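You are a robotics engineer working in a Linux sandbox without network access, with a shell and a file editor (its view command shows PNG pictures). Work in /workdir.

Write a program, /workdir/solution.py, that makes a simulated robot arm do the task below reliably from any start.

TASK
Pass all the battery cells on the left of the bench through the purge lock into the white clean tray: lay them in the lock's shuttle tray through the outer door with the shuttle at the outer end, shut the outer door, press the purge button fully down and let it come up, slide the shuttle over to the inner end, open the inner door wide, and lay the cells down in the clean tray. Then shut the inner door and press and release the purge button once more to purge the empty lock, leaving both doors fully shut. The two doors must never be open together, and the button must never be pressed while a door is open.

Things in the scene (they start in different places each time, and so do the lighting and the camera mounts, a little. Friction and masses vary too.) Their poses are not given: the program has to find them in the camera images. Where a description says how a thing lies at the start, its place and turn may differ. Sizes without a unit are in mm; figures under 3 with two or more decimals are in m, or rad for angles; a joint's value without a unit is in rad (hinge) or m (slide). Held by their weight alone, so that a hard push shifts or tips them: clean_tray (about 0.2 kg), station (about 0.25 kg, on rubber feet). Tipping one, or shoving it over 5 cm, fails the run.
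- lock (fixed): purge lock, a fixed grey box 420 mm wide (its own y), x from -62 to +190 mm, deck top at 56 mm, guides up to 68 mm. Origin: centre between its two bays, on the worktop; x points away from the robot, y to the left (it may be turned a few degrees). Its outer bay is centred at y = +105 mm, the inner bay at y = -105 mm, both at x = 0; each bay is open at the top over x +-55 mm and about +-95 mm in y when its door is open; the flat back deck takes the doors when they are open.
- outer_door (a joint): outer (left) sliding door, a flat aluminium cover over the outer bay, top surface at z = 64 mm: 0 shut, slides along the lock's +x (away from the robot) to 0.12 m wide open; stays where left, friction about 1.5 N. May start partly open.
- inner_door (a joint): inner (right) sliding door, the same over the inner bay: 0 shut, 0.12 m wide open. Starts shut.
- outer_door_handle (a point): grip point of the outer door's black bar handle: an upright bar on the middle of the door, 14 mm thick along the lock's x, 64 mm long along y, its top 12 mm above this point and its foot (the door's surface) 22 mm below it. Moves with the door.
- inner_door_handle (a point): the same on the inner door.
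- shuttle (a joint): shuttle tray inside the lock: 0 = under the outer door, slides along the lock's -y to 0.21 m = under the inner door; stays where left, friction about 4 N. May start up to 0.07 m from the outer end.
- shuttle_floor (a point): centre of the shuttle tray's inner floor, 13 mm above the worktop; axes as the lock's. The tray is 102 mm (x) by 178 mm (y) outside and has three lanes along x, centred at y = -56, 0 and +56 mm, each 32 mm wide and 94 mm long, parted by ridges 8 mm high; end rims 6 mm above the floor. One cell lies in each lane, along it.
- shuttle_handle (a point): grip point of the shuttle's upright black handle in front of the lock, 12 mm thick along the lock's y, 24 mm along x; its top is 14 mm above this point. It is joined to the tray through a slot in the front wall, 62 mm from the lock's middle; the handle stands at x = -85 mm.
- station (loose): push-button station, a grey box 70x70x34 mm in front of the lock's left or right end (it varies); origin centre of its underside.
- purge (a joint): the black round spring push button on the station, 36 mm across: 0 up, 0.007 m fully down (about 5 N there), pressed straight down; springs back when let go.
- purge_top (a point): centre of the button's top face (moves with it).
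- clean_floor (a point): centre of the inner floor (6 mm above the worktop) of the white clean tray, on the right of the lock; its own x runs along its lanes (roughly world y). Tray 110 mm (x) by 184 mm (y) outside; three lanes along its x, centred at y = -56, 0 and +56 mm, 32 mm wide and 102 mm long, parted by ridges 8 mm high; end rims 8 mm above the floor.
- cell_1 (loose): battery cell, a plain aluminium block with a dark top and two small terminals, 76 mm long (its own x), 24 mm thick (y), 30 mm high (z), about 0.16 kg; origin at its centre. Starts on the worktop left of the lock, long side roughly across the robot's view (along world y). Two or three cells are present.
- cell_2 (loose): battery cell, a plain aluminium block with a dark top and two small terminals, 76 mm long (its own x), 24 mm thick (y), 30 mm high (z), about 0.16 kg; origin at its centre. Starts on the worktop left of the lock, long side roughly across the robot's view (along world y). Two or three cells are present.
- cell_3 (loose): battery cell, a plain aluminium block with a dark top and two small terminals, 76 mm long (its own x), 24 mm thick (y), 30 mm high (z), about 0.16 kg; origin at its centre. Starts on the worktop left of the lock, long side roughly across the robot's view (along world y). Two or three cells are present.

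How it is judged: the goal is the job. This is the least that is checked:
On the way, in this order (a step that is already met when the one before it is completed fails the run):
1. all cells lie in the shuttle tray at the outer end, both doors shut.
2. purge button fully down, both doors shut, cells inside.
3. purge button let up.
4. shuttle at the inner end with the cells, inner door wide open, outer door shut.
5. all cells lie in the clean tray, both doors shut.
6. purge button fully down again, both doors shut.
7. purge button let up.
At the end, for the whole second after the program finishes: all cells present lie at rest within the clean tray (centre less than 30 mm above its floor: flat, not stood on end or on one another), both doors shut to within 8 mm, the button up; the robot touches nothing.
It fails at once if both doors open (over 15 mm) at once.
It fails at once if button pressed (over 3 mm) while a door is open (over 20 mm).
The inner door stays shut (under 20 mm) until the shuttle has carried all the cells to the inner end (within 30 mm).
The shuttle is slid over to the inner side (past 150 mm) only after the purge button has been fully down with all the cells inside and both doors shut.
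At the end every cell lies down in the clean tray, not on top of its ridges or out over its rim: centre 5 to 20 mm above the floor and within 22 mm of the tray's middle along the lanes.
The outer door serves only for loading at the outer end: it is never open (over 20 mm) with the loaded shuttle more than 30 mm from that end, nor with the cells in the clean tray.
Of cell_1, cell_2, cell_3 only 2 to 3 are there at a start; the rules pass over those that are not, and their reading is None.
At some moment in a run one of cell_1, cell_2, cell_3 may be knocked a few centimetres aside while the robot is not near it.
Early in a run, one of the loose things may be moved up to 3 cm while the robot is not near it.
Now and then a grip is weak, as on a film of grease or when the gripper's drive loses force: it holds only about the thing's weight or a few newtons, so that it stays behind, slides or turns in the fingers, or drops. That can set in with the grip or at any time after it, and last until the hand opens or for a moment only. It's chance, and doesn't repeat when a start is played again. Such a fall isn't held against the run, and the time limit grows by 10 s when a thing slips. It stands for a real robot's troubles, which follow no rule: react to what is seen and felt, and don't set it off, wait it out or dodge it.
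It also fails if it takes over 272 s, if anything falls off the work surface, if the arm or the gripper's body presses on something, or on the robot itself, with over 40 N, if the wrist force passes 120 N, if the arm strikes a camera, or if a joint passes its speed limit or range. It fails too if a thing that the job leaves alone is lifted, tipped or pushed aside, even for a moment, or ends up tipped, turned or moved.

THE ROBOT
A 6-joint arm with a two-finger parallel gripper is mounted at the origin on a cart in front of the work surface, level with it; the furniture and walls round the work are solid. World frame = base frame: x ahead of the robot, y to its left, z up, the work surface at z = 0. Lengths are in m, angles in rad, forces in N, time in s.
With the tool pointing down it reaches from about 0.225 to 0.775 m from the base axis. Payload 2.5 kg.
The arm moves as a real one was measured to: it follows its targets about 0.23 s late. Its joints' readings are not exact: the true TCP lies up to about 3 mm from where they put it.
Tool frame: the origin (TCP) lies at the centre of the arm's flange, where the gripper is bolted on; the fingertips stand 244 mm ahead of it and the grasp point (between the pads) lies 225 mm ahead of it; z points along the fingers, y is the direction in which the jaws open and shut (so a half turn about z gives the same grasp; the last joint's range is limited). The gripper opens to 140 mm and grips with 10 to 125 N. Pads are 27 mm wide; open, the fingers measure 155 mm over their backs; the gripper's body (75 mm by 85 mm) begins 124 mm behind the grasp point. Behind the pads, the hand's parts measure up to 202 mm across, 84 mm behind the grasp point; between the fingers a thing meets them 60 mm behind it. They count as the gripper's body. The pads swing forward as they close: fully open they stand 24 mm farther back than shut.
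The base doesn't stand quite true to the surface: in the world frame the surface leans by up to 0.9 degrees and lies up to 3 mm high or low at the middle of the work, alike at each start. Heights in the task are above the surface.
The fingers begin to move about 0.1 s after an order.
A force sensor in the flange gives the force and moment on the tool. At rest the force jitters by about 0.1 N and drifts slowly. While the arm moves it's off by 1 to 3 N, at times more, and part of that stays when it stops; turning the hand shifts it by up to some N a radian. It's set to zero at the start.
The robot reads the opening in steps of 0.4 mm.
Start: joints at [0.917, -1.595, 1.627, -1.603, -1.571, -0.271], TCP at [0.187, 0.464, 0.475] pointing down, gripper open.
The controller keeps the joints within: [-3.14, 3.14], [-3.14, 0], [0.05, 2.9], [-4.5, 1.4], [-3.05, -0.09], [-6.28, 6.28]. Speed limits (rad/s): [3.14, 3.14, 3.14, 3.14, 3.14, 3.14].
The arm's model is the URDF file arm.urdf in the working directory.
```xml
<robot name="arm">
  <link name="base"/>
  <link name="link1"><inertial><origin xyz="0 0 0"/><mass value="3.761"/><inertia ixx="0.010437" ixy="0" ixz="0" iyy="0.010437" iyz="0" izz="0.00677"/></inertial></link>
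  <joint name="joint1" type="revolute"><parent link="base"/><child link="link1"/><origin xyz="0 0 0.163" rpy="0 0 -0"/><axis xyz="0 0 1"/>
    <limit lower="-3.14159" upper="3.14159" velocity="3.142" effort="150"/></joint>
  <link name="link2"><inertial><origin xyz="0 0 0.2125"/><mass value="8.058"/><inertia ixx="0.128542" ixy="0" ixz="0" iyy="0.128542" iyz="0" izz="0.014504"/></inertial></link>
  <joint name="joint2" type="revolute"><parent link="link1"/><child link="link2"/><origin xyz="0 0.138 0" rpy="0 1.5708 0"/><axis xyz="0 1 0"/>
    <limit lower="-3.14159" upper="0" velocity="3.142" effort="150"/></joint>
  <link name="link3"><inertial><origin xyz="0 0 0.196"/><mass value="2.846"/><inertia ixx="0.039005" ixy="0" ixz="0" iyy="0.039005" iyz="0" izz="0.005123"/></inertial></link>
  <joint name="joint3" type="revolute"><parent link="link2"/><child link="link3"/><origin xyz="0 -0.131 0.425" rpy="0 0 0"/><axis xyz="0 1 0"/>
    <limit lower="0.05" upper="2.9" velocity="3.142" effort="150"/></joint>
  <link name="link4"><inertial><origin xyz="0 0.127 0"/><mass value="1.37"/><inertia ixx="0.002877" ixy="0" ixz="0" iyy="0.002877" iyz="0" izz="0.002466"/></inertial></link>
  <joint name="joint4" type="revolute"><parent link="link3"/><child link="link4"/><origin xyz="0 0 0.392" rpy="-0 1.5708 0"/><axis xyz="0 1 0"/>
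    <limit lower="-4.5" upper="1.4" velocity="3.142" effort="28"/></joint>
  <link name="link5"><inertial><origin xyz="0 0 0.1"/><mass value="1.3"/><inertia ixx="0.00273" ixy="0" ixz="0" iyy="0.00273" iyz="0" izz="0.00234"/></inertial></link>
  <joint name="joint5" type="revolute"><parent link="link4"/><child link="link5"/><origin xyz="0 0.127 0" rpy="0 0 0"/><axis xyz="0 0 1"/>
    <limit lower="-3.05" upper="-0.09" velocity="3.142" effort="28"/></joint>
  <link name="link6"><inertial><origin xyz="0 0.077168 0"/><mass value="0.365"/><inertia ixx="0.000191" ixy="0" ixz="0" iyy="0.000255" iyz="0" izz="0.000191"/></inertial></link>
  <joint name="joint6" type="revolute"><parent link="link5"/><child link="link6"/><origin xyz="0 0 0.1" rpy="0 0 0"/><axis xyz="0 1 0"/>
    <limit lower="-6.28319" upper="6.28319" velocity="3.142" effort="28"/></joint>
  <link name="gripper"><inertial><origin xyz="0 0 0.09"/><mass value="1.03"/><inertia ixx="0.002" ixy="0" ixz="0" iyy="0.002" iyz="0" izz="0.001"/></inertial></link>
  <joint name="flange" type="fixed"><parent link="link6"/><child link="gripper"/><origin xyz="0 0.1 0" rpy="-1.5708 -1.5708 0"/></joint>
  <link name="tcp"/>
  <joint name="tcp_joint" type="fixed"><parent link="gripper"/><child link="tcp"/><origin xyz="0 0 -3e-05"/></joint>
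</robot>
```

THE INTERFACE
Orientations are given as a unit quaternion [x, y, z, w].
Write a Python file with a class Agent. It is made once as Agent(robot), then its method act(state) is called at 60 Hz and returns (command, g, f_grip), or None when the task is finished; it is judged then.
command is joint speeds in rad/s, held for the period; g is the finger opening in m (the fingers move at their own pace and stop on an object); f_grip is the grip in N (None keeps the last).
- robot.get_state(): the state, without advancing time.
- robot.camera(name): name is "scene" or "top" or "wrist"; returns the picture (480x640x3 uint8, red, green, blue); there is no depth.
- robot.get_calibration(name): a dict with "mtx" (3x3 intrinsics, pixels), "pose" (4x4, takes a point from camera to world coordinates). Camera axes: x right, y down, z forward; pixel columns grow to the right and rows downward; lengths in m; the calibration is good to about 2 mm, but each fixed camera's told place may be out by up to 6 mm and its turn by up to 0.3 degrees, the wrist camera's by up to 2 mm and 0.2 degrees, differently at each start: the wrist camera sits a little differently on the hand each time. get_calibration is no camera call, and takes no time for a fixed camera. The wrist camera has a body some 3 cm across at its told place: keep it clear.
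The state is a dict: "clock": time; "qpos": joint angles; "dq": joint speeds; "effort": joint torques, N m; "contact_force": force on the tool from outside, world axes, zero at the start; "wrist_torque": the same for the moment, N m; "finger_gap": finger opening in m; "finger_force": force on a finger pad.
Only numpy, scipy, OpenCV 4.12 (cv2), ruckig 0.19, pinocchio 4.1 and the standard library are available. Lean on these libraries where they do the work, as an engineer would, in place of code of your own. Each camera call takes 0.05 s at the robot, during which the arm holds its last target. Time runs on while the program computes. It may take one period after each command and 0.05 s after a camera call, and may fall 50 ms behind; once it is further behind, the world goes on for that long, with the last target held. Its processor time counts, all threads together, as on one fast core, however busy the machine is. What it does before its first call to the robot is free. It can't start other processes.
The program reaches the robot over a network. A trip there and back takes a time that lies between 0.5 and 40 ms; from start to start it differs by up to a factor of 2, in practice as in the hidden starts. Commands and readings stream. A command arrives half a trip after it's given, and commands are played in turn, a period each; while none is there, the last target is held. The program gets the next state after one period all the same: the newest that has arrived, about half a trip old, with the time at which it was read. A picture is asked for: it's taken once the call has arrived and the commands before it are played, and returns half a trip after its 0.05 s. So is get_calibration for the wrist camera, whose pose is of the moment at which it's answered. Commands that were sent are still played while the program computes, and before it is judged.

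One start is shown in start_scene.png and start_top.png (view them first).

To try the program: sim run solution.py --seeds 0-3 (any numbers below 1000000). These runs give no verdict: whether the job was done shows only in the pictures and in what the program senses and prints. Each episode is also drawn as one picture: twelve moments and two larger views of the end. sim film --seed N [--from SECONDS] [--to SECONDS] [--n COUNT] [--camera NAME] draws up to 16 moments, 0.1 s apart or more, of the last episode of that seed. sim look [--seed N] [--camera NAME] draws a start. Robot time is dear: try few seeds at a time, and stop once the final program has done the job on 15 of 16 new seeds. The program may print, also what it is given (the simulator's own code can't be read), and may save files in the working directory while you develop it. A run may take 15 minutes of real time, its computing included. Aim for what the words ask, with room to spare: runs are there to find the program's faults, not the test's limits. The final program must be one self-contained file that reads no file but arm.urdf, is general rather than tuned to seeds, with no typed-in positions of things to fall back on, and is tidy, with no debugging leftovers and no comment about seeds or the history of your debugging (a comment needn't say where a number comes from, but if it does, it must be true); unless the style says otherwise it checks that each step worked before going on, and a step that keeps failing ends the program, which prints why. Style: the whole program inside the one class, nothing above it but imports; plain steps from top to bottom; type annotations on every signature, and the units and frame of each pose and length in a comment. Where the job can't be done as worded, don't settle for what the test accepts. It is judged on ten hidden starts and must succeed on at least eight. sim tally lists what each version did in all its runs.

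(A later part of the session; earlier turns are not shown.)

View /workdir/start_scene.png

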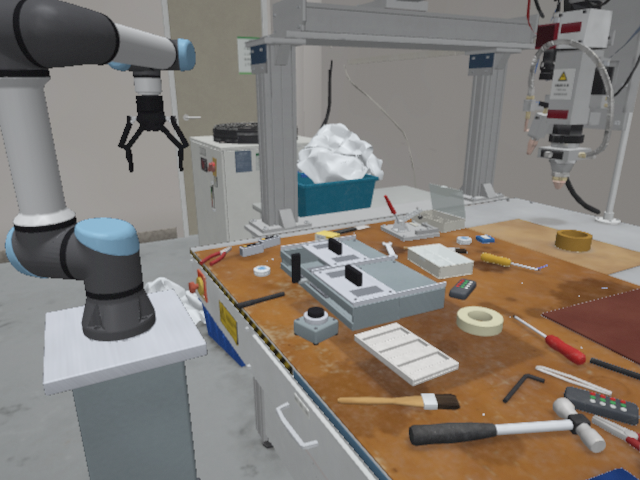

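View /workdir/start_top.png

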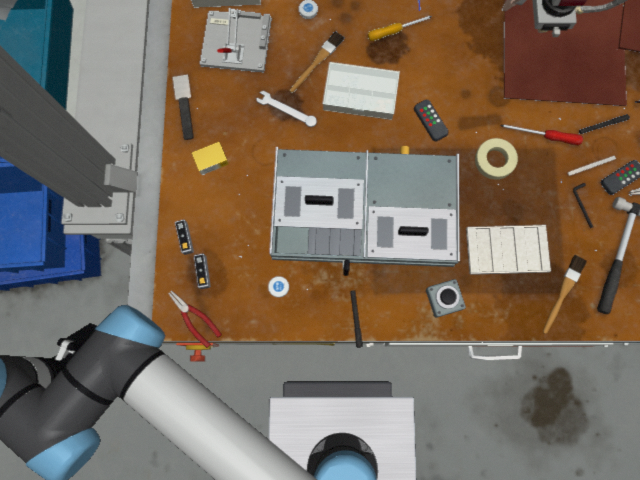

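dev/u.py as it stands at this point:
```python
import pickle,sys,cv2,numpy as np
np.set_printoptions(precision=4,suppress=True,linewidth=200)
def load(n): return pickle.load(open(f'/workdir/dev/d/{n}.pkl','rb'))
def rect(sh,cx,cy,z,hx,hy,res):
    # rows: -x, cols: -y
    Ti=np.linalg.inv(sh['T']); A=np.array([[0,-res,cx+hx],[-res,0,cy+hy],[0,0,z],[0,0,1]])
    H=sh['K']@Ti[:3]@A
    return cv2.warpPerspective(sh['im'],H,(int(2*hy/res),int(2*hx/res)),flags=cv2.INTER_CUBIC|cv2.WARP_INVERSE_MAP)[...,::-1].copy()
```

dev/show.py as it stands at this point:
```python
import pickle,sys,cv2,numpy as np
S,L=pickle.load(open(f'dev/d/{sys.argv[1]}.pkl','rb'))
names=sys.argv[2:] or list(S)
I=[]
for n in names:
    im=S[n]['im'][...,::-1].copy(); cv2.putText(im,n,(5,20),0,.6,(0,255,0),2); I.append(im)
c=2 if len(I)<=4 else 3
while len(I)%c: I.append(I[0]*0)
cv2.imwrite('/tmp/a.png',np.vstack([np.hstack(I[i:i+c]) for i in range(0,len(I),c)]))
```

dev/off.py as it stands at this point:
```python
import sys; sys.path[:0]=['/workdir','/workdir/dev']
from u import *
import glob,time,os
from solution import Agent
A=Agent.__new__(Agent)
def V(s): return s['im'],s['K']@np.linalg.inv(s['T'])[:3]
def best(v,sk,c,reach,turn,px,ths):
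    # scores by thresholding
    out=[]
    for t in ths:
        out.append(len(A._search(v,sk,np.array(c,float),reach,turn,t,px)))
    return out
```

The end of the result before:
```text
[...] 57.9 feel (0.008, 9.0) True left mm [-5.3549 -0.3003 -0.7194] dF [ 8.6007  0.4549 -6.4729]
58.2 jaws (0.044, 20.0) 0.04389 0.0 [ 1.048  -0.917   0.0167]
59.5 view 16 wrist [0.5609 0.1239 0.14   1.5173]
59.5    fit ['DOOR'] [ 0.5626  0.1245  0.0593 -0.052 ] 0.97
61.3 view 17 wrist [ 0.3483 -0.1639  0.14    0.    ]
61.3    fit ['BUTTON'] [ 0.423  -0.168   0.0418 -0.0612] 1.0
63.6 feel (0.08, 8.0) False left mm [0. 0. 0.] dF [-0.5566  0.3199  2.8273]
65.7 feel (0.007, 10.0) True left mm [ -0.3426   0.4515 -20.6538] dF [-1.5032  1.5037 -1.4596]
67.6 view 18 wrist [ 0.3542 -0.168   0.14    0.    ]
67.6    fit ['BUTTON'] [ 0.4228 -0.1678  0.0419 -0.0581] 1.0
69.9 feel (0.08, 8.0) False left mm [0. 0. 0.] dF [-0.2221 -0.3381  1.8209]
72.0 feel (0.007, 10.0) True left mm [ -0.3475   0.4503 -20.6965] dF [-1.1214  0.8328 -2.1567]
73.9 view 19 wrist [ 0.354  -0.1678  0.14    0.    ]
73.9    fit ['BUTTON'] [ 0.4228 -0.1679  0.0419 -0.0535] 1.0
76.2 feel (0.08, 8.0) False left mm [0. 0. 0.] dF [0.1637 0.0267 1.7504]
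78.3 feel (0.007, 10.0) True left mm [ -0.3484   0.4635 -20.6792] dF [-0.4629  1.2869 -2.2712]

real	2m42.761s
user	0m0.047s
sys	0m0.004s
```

```bash
cd /workdir; python - <<'E'
import sys; sys.path.insert(0,'dev')
from u import *
S,L=load('r16679')
def pr(a,b,st=3):
    print('--')
    for r in L[(L[:,0]>a)&(L[:,0]<b)][::st]: print('%.2f'%r[0],np.round(r[1:4]*1000,1),np.round(r[5:8]*1000,1),np.round(r[8:11],1),round(r[11]*1000,1),round(r[12],1))
pr(10.2,14.2,8); pr(20,21.7,5); pr(35.5,36.6); pr(63,65.9,5); pr(29.5,31.4,5)
E
python dev/show.py r16679 4 5 6 9 10 11 13 15 17
```

View /tmp/a.png

```text
--
10.22 [472.5  62.1  69.7] [472.5  62.1  69.8] [0.5 4.6 0.3] 25.9 0.0
10.35 [472.5  62.1  69.7] [472.6  62.2  69.9] [-0.4  6.5  2.6] 11.2 21.3
10.48 [472.5  62.1  69.7] [472.5  62.2  69.8] [-0.5  6.2  2.9] 11.2 21.3
10.62 [472.8  68.6  69.6] [472.5  62.5  69.8] [-1.6  1.1  3.1] 11.2 21.1
10.75 [473.7  84.2  69.5] [473.   69.2  69.8] [-2.6 -1.6  2.9] 11.2 21.4
10.88 [474.5 100.2  69.3] [473.8  83.1  69.6] [-3.5 -0.1  4.4] 11.2 21.4
11.02 [475.4 116.   69.1] [474.7  98.5  69.5] [-1.7 -0.1  4. ] 11.2 21.4
11.15 [475.8 124.3  69. ] [475.6 113.7  69.3] [-0.2  0.3  3. ] 11.2 21.2
11.28 [475.8 124.5  69. ] [476.  121.5  69.3] [0.3 0.5 2.9] 11.2 21.2
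11.42 [475.8 124.5  69. ] [476.2 123.2  69.3] [0.7 0.6 2.5] 11.2 21.2
11.55 [475.8 124.5  69. ] [476.2 123.7  69.3] [1.4 0.3 2.3] 11.2 21.2
11.68 [475.8 124.5  69. ] [476.2 123.8  69.3] [1.4 0.4 2.3] 11.2 21.2
11.82 [475.8 124.5  69. ] [476.1 123.8  69.3] [1.6 0.2 2.1] 11.2 21.2
11.95 [475.8 124.5  69. ] [476.2 123.8  69.3] [1.5 0.4 2.2] 11.2 21.2
12.08 [475.8 124.5  69. ] [476.2 123.8  69.3] [1.6 0.4 2.1] 11.2 21.2
12.22 [475.8 124.5  69. ] [476.2 123.8  69.3] [1.7 0.6 2.3] 11.2 21.2
12.35 [475.8 124.5  69. ] [476.2 123.9  69.3] [1.7 0.5 2.1] 11.2 21.2
12.48 [475.8 124.5  69. ] [476.2 123.8  69.3] [1.6 0.7 2.1] 11.2 21.2
12.62 [475.8 124.5  69. ] [476.2 123.8  69.3] [1.7 0.5 2.3] 11.2 21.2
12.75 [475.8 124.5  69. ] [476.2 123.9  69.3] [1.5 0.4 2.4] 11.2 21.2
12.88 [475.9 124.9  69. ] [476.2 123.8  69.3] [1.7 0.5 2.2] 11.2 21.2
13.02 [475.9 126.   69. ] [476.2 124.4  69.3] [1.5 0.7 2.4] 11.2 21.2
13.15 [476. 127.  69.] [476.3 125.3  69.3] [1.6 0.3 1.9] 11.2 21.2
13.28 [476.  128.1  69. ] [476.3 126.3  69.3] [1.9 0.8 2.3] 11.2 21.2
13.42 [476.1 129.2  69. ] [476.4 127.4  69.3] [1.9 0.7 1.6] 11.2 21.2
13.55 [476.1 130.2  69. ] [476.4 128.5  69.2] [ 2.1 -0.   1. ] 11.2 21.1
13.68 [476.2 131.3  69. ] [476.5 129.5  69.2] [2.1 0.9 1.2] 11.2 21.1
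13.82 [476.3 132.4  69. ] [476.6 130.5  69.2] [ 2.6 -0.9  0.7] 11.2 21.1
13.95 [476.3 132.5  69. ] [476.6 130.8  69.2] [ 1.2 -6.5  2. ] 11.2 21.7
14.08 [476.3 132.5  69. ] [476.3 132.3  69.1] [0.8 4.3 0.6] 37.9 0.0
--
20.01 [676.8 117.7  69. ] [672.6 117.8  69. ] [ 0.8 -2.3  0. ] 13.2 21.5
20.09 [676.8 117.7  69. ] [675.  117.7  68.9] [-0.5 -2.   0.8] 13.2 21.6
20.18 [676.8 117.7  69. ] [675.9 117.6  69. ] [-0.3 -1.6  0.6] 13.2 21.5
20.26 [676.8 117.7  69. ] [676.3 117.6  69. ] [-0.7 -1.6  0.6] 13.2 21.5
20.34 [676.8 117.7  69. ] [676.5 117.5  69. ] [-0.7 -1.9  0.4] 13.2 21.5
20.43 [676.8 117.7  69. ] [676.6 117.5  69. ] [-0.3 -1.8  0.2] 13.2 21.5
20.51 [676.8 117.7  69. ] [676.6 117.6  68.9] [-0.5 -1.6  0.3] 13.2 21.5
20.59 [677.3 117.7  69. ] [676.6 117.5  68.9] [-0.5 -1.8  0.3] 13.2 21.5
20.68 [678.  117.7  69. ] [676.9 117.5  69. ] [-0.9 -1.7  0.3] 13.2 21.5
20.76 [678.7 117.6  69. ] [677.5 117.5  69. ] [-0.9 -1.8 -0.1] 13.2 21.5
20.84 [679.3 117.6  69. ] [678.1 117.5  69. ] [-0.6 -1.9  0.5] 13.2 21.5
20.93 [680.  117.6  69. ] [678.7 117.4  68.9] [-1. -2.  0.] 13.2 21.5
21.01 [680.7 117.5  69. ] [679.3 117.4  68.9] [-1.4 -1.6 -0.2] 13.2 21.5
21.09 [681.3 117.5  69. ] [680.  117.3  68.9] [-1.4 -1.8  0.2] 13.2 21.5
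21.18 [682.  117.5  69. ] [680.6 117.3  68.9] [-1.3 -1.5  0.4] 13.2 21.5
21.26 [682.6 117.4  69. ] [681.3 117.3  68.9] [-1.2 -1.8  0.2] 13.2 21.5
21.34 [683.3 117.4  69. ] [682.  117.2  68.9] [-1.  -1.9 -0.2] 13.2 21.5
21.43 [684.  117.3  69. ] [682.4 117.2  68.9] [-6.  -1.8  3.2] 13.2 21.8
21.51 [682.6 117.2  68.9] [682.6 117.2  68.9] [-11.9  -1.8   6.6] 13.2 22.2
21.59 [682.6 117.2  68.9] [682.7 117.2  69. ] [-12.7  -1.9   7.4] 13.2 22.2
21.68 [682.6 117.2  68.9] [683.4 117.2  69. ] [ 1.  -0.3  0.6] 31.1 0.0
--
35.51 [557.9  68.   29.9] [557.9  68.   31.7] [-0.1  4.6 -0.9] 21.9 41.7
35.56 [557.9  68.   29.1] [557.9  68.   31. ] [ 0.1  4.3 -1.4] 21.9 41.7
35.61 [557.9  68.   28.4] [557.8  68.   30.3] [ 0.6  4.3 -1.4] 21.9 41.7
35.66 [557.9  68.   27.6] [557.8  68.   29.6] [ 0.2  4.7 -0.9] 21.9 41.7
35.71 [557.9  68.   26.9] [557.9  68.   28.9] [ 0.1  4.6 -1.3] 21.9 41.7
35.76 [557.9  68.   26.1] [557.9  68.   28.2] [ 0.6  5.  -0.8] 21.9 41.7
35.81 [557.9  68.   25.4] [557.8  68.   27.4] [ 0.7  4.6 -1.7] 21.9 41.7
35.86 [557.9  68.   24.6] [557.8  68.   26.6] [ 0.4  4.3 -1. ] 21.9 41.7
35.91 [557.9  68.   23.9] [557.8  68.   25.9] [ 0.6  4.4 -1.2] 21.9 41.7
35.96 [557.9  68.   23.1] [557.9  68.   25.2] [ 0.4  4.1 -1.2] 21.9 41.7
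36.01 [557.9  68.   22.4] [557.8  68.   24.4] [ 0.9  4.1 -1.1] 21.9 41.7
36.06 [557.9  68.   21.6] [557.8  68.   23.6] [ 0.8  4.7 -1.3] 21.9 41.7
36.11 [557.9  68.   20.9] [557.9  68.   22.9] [ 0.5  5.3 -1.2] 21.9 41.7
36.16 [557.9  68.   20.1] [557.8  68.   22.1] [ 0.7  4.4 -1.6] 21.9 41.7
36.21 [557.9  68.   21.9] [558.1  68.   21.7] [-2.8  5.2 13.7] 21.9 43.1
36.26 [557.9  68.   21.9] [558.4  67.9  21.7] [-3.3  5.2 15.3] 21.9 43.3
36.31 [557.9  68.   21.9] [558.3  68.   21.6] [ 0.8  4.5 -0.3] 27.9 0.0
36.36 [557.9  68.   21.9] [558.   68.   21.3] [0.4 4.4 0.1] 37.1 0.0
36.41 [557.9  68.   21.9] [557.9  68.   21.4] [ 0.6  4.4 -0.1] 37.9 0.0
36.46 [557.9  68.   21.9] [557.9  68.   21.5] [ 0.5  4.3 -0.2] 37.9 0.0
36.51 [557.9  68.   21.9] [557.9  68.   21.7] [ 0.8  4.4 -0.2] 37.9 0.0
36.56 [557.9  68.   22.4] [557.9  68.   21.8] [ 0.4  4.5 -0. ] 37.9 0.0
--
63.01 [ 423.  -168.    87.2] [ 423.2 -168.1   98.5] [0.4 4.1 0.3] 0.0 0.0
63.09 [ 423.  -168.    80.5] [ 423.1 -168.1   91.8] [0.3 3.8 0. ] 0.0 0.0
63.17 [ 423.  -168.    73.9] [ 423.1 -168.1   85.2] [1.3 3.9 0.1] 0.0 0.0
63.26 [ 423.  -168.    67.2] [ 423.1 -168.1   78.5] [0.5 5.  0.8] 0.0 0.0
63.34 [ 423.  -168.    60.5] [ 423.1 -168.1   71.9] [0.7 3.9 0.3] 0.0 0.0
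63.42 [ 423.  -168.    53.9] [ 423.1 -168.1   65.2] [ 0.8  4.  -0.2] 0.0 0.0
63.51 [ 423.  -168.    48.8] [ 423.1 -168.1   58.5] [0.3 4.3 0.3] 0.0 0.0
63.59 [ 423.  -168.    47.8] [ 423.1 -168.1   52.8] [-0.4  4.5  3. ] 0.0 1.5
63.67 [ 423.  -168.    47.8] [ 423.1 -168.2   50. ] [0.4 4.4 4.5] 0.0 2.2
63.76 [ 423.  -168.    47.8] [ 423.2 -168.2   48.9] [-2.7  5.7 13.9] 0.0 6.9
63.84 [ 423.  -168.    47.8] [ 423.3 -168.3   48.9] [-4.7  7.4 18.6] 0.0 9.4
63.92 [ 423.  -168.    47.8] [ 423.3 -168.4   48.8] [-5.6  7.9 21. ] 0.0 10.3
64.01 [ 423.  -168.    47.8] [ 423.3 -168.3   48.8] [-5.7  8.  22. ] 0.0 10.7
64.09 [ 423.  -168.    47.8] [ 423.3 -168.3   48.8] [-6.   8.2 22.3] 0.0 10.9
64.17 [ 423.  -168.    47.8] [ 423.3 -168.4   48.8] [-6.2  8.3 22.5] 0.0 11.0
64.26 [ 423.  -168.    47.8] [ 423.3 -168.4   48.8] [-6.1  8.1 22.4] 0.0 11.0
64.34 [ 423.  -168.    47.8] [ 423.3 -168.4   48.8] [-6.1  8.3 22.4] 0.0 11.1
64.42 [ 423.  -168.    47.8] [ 423.3 -168.4   48.8] [-6.   8.4 22.4] 0.0 11.1
64.51 [ 423.  -168.    47.8] [ 423.3 -168.4   48.8] [-6.1  8.  22.4] 0.0 11.1
64.59 [ 423.  -168.    47.8] [ 423.3 -168.4   48.8] [-6.3  8.1 22.7] 0.0 11.1
64.67 [ 423.  -168.    47.8] [ 423.3 -168.4   48.8] [-6.   8.  22.6] 0.0 11.1
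64.76 [ 423.  -168.    47.8] [ 423.3 -168.4   48.8] [-6.4  8.3 22.5] 0.0 11.1
64.84 [ 423.  -168.    47.8] [ 423.3 -168.3   48.8] [-6.3  8.  22.4] 0.0 11.1
64.92 [ 423.  -168.    47.8] [ 423.3 -168.4   48.8] [-6.2  8.1 22.6] 0.0 11.1
65.01 [ 423.  -168.    47.8] [ 423.3 -168.4   48.8] [-6.2  8.2 22.6] 0.0 11.1
65.09 [ 423.  -168.    47.8] [ 423.3 -168.3   48.8] [-6.3  8.1 22.4] 0.0 11.1
65.17 [ 423.  -168.    47.8] [ 423.3 -168.4   48.8] [-6.   8.1 22.3] 0.0 11.1
65.26 [ 423.  -168.    47.5] [ 423.3 -168.4   48.8] [-6.2  8.  22.5] 0.0 11.1
65.34 [ 423. -168.   47.] [ 423.3 -168.4   48.7] [-7.1  9.1 26. ] 0.0 12.9
65.42 [ 423.3 -168.4   48.5] [ 423.3 -168.4   48.5] [-10.2  11.1  33.7] 0.0 16.8
65.51 [ 423.3 -168.4   48.5] [ 423.4 -168.5   48.4] [-11.7  12.6  38.1] 0.0 19.0
65.59 [ 423.3 -168.4   48.5] [ 423.4 -168.5   48.6] [-10.   10.8  28.4] 0.0 14.2
65.67 [ 423.3 -168.4   48.5] [ 423.3 -168.5   48.8] [-8.6  9.9 22.1] 0.0 11.1
65.76 [ 423.3 -168.4   48.6] [ 423.3 -168.5   48.9] [-7.6  9.1 19. ] 0.0 9.4
65.84 [ 423.1 -168.1   50.7] [ 423.3 -168.4   49. ] [-5.2  8.4 13.7] 0.0 6.9
--
29.51 [502.5 366.5   6.5] [502.5 366.5  10.5] [ 0.6  3.6 -1. ] 39.9 0.0
29.59 [502.5 366.5   6.5] [502.5 366.4   8. ] [ 0.2  4.3 -0.1] 39.9 0.0
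29.68 [502.5 366.5   6.5] [502.5 366.5   7.1] [ 0.6  4.5 -0.3] 39.9 0.0
29.76 [502.5 366.5   6.5] [502.5 366.5   6.8] [ 0.1  4.1 -0.1] 39.9 0.0
29.84 [502.5 366.5   6.5] [502.6 366.5   6.6] [ 0.4  4.2 -0. ] 39.9 0.0
29.93 [502.5 366.5   6.5] [502.5 366.5   6.6] [ 0.4  4.2 -0.1] 39.9 0.0
30.01 [502.5 366.5   6.5] [502.6 366.5   6.6] [-6.5  2.7 27.3] 22.3 31.1
30.09 [502.5 366.5   6.5] [502.7 366.6   6.8] [0.2 4.3 2.8] 21.9 42.1
30.18 [502.5 366.5   6.5] [502.7 366.6   6.8] [0.1 4.8 3.1] 21.9 42.1
30.26 [502.5 366.5   7.8] [502.8 366.6   6.8] [0.8 4.9 1.8] 21.9 42.1
30.34 [502.5 366.5  12.9] [502.4 366.4   7.1] [ 0.1  5.2 -2.7] 21.9 41.7
30.43 [502.5 366.5  23.4] [502.3 366.3  10.1] [ 1.   4.7 -3.8] 21.9 41.7
30.51 [502.5 366.5  38.3] [502.3 366.3  17.5] [ 0.4  4.9 -2. ] 21.9 41.7
30.59 [502.5 366.5  54.8] [502.5 366.5  29.3] [ 0.9  4.3 -1.4] 21.9 41.7
30.68 [502.5 366.5  70.9] [502.7 366.6  44.1] [ 0.5  4.9 -1.7] 21.9 41.7
30.76 [502.5 366.5  83.9] [503.  366.7  59.7] [ 0.4  3.9 -0.7] 21.9 41.7
30.84 [502.5 366.5  91.8] [503.1 366.7  74. ] [-0.2  5.3 -0. ] 21.9 41.7
30.93 [502.5 366.5  94.7] [503.1 366.7  84.6] [ 0.6  4.6 -0.1] 21.9 41.7
31.01 [502.5 366.5  95. ] [502.9 366.7  90.7] [ 0.3  4.4 -1.7] 21.9 41.7
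31.09 [502.5 366.5  95. ] [502.7 366.6  93.2] [ 0.9  4.7 -1.8] 21.9 41.7
31.18 [502.5 366.5  95. ] [502.6 366.5  94.1] [ 0.6  4.4 -1.8] 21.9 41.7
31.26 [502.5 366.5  95. ] [502.5 366.5  94.6] [ 0.7  4.2 -1.9] 21.9 41.7
31.34 [502.5 366.5  95. ] [502.5 366.5  94.7] [ 0.9  4.4 -1.9] 21.9 41.7
```

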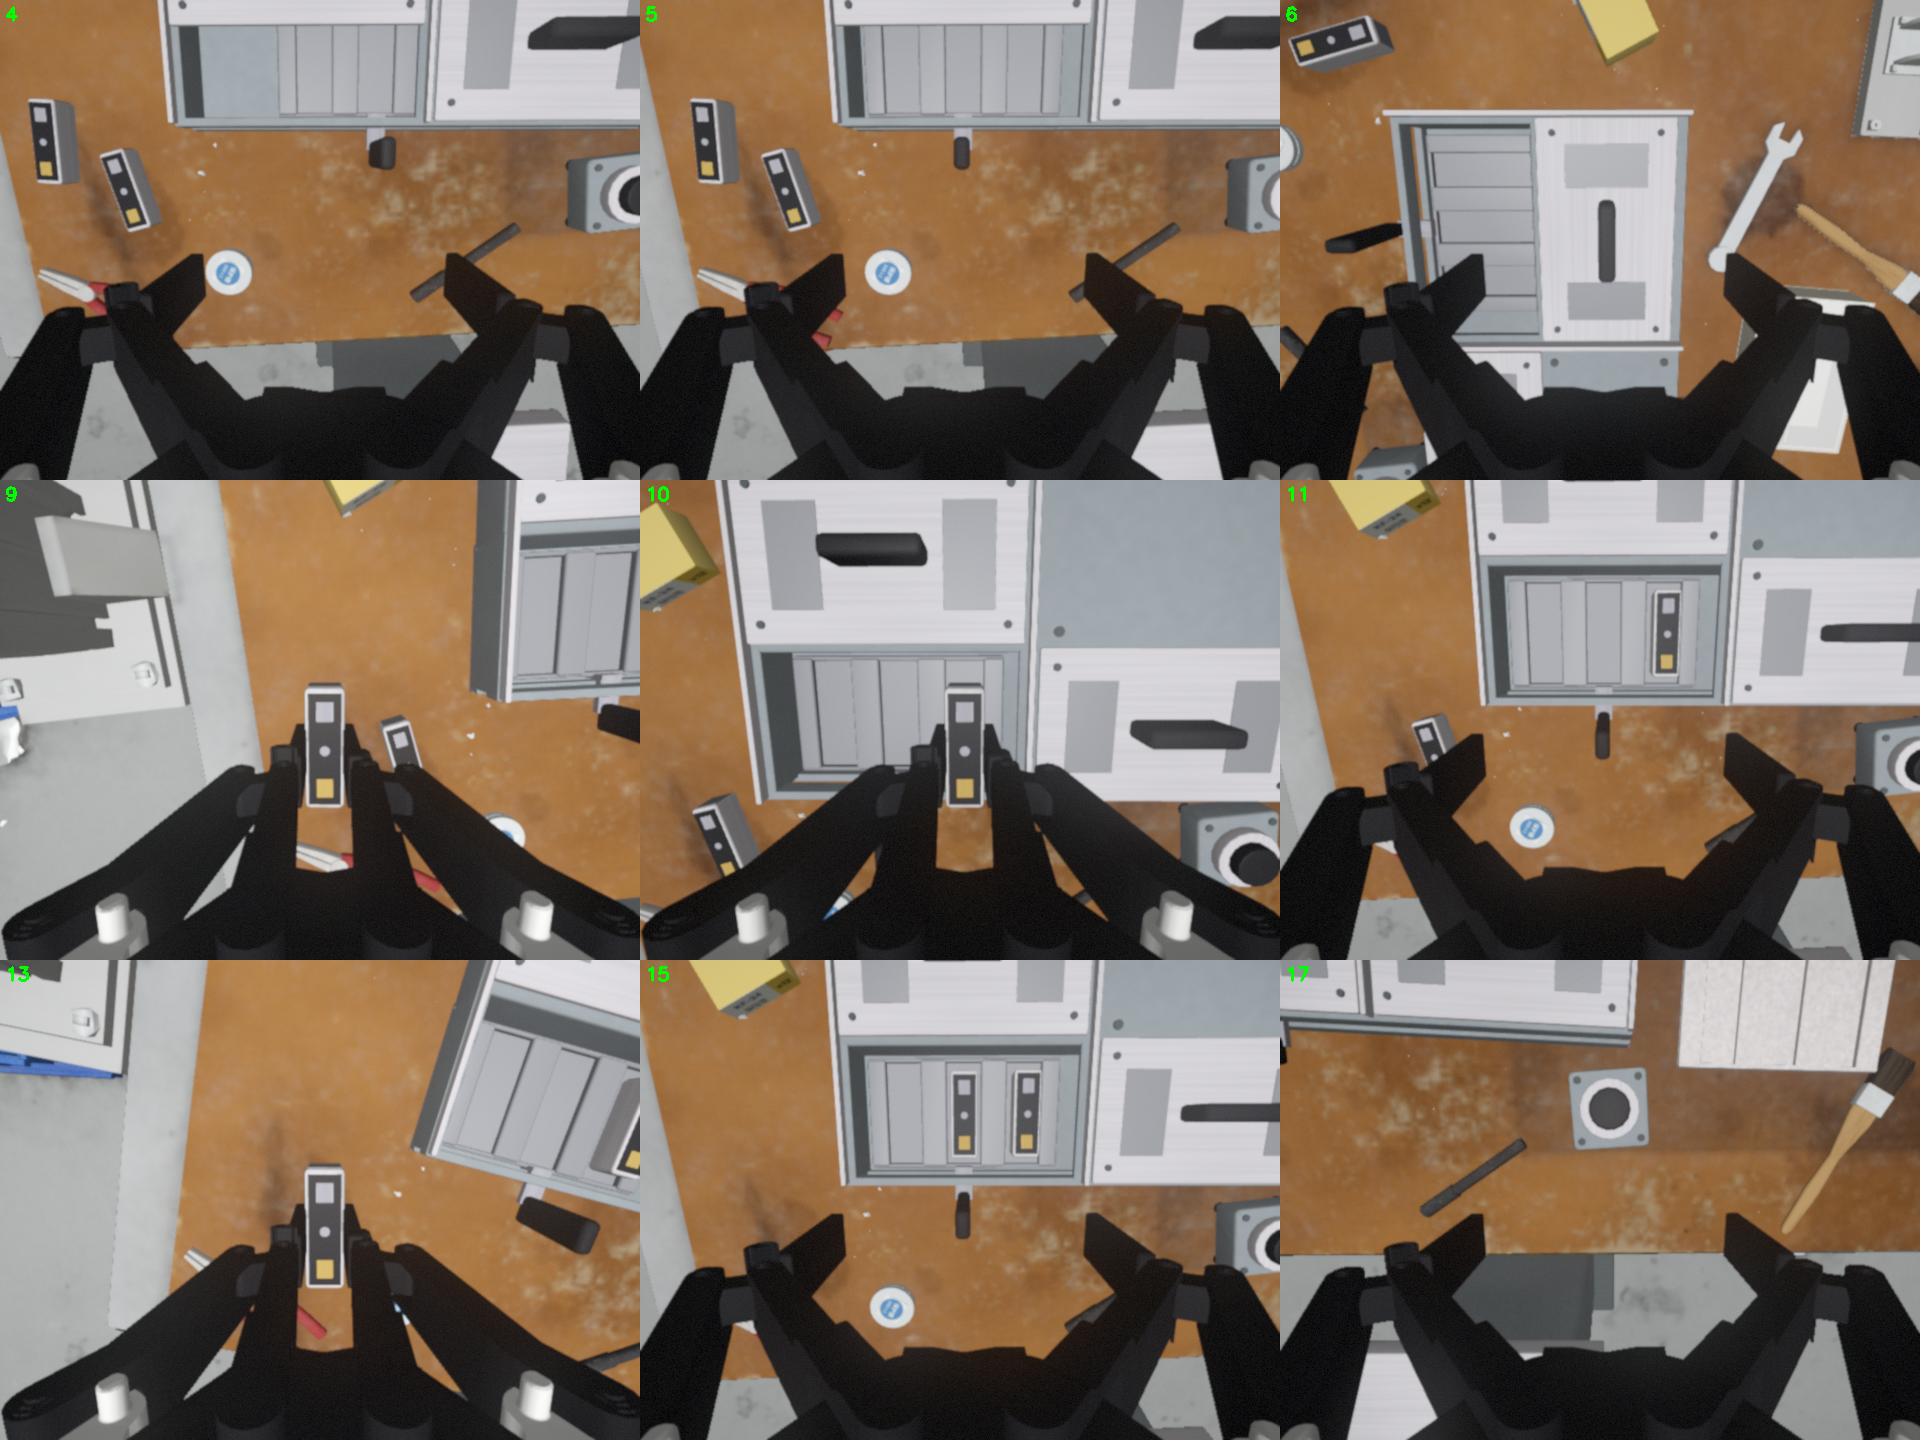

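```bash
cd /workdir; python - <<'E'
import sys; sys.path.insert(0,'dev')
from off import *
S,L=load('p1')
D=[]
for n in ['st','mid','mid90']:
    v=V(S[n]); g=v[0].max(2); u=A._pixels(v,np.array([.424,-.168,.05,0]),np.zeros((1,2)))[0].astype(int)
    m=(cv2.GaussianBlur(g,(0,0),.7)<125).astype(np.uint8); k,l,st,c=cv2.connectedComponentsWithStats(m); i=l[u[1],u[0]]
    print(n,st[i],c[i])
    cv2.imwrite(f'/tmp/{n}.png',cv2.resize(v[0][u[1]-50:u[1]+50,u[0]-50:u[0]+50,::-1],(500,500),interpolation=cv2.INTER_CUBIC))
    o=S[n]['T'][:3,3]; d=S[n]['T'][:3,:3]@np.linalg.solve(S[n]['K'],[*c[i],1]); D.append((o,d/np.linalg.norm(d)))
M=sum(np.eye(3)-np.outer(d,d) for c,d in D); b=sum((np.eye(3)-np.outer(d,d))@c for c,d in D); print(np.linalg.solve(M,b))
v=V(S['scene']); u=A._pixels(v,np.array([.424,-.168,.03,0]),np.zeros((1,2)))[0].astype(int)
im=cv2.resize(v[0][u[1]-31:u[1]+31,u[0]-31:u[0]+31,::-1],(500,500),interpolation=cv2.INTER_CUBIC)
cv2.imwrite('/tmp/a.png',np.hstack([cv2.imread(f'/tmp/{n}.png') for n in ['st','mid','mid90']]+[im]))
E
```

View /tmp/a.png

```text
st [ 326  141   43   44 1483] [346.6237 162.2023]
mid [491 242  34  31 803] [507.5641 257.3051]
mid90 [249 342  28  30 670] [262.4239 356.5358]
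[ 0.425  -0.1681  0.048 ]
```

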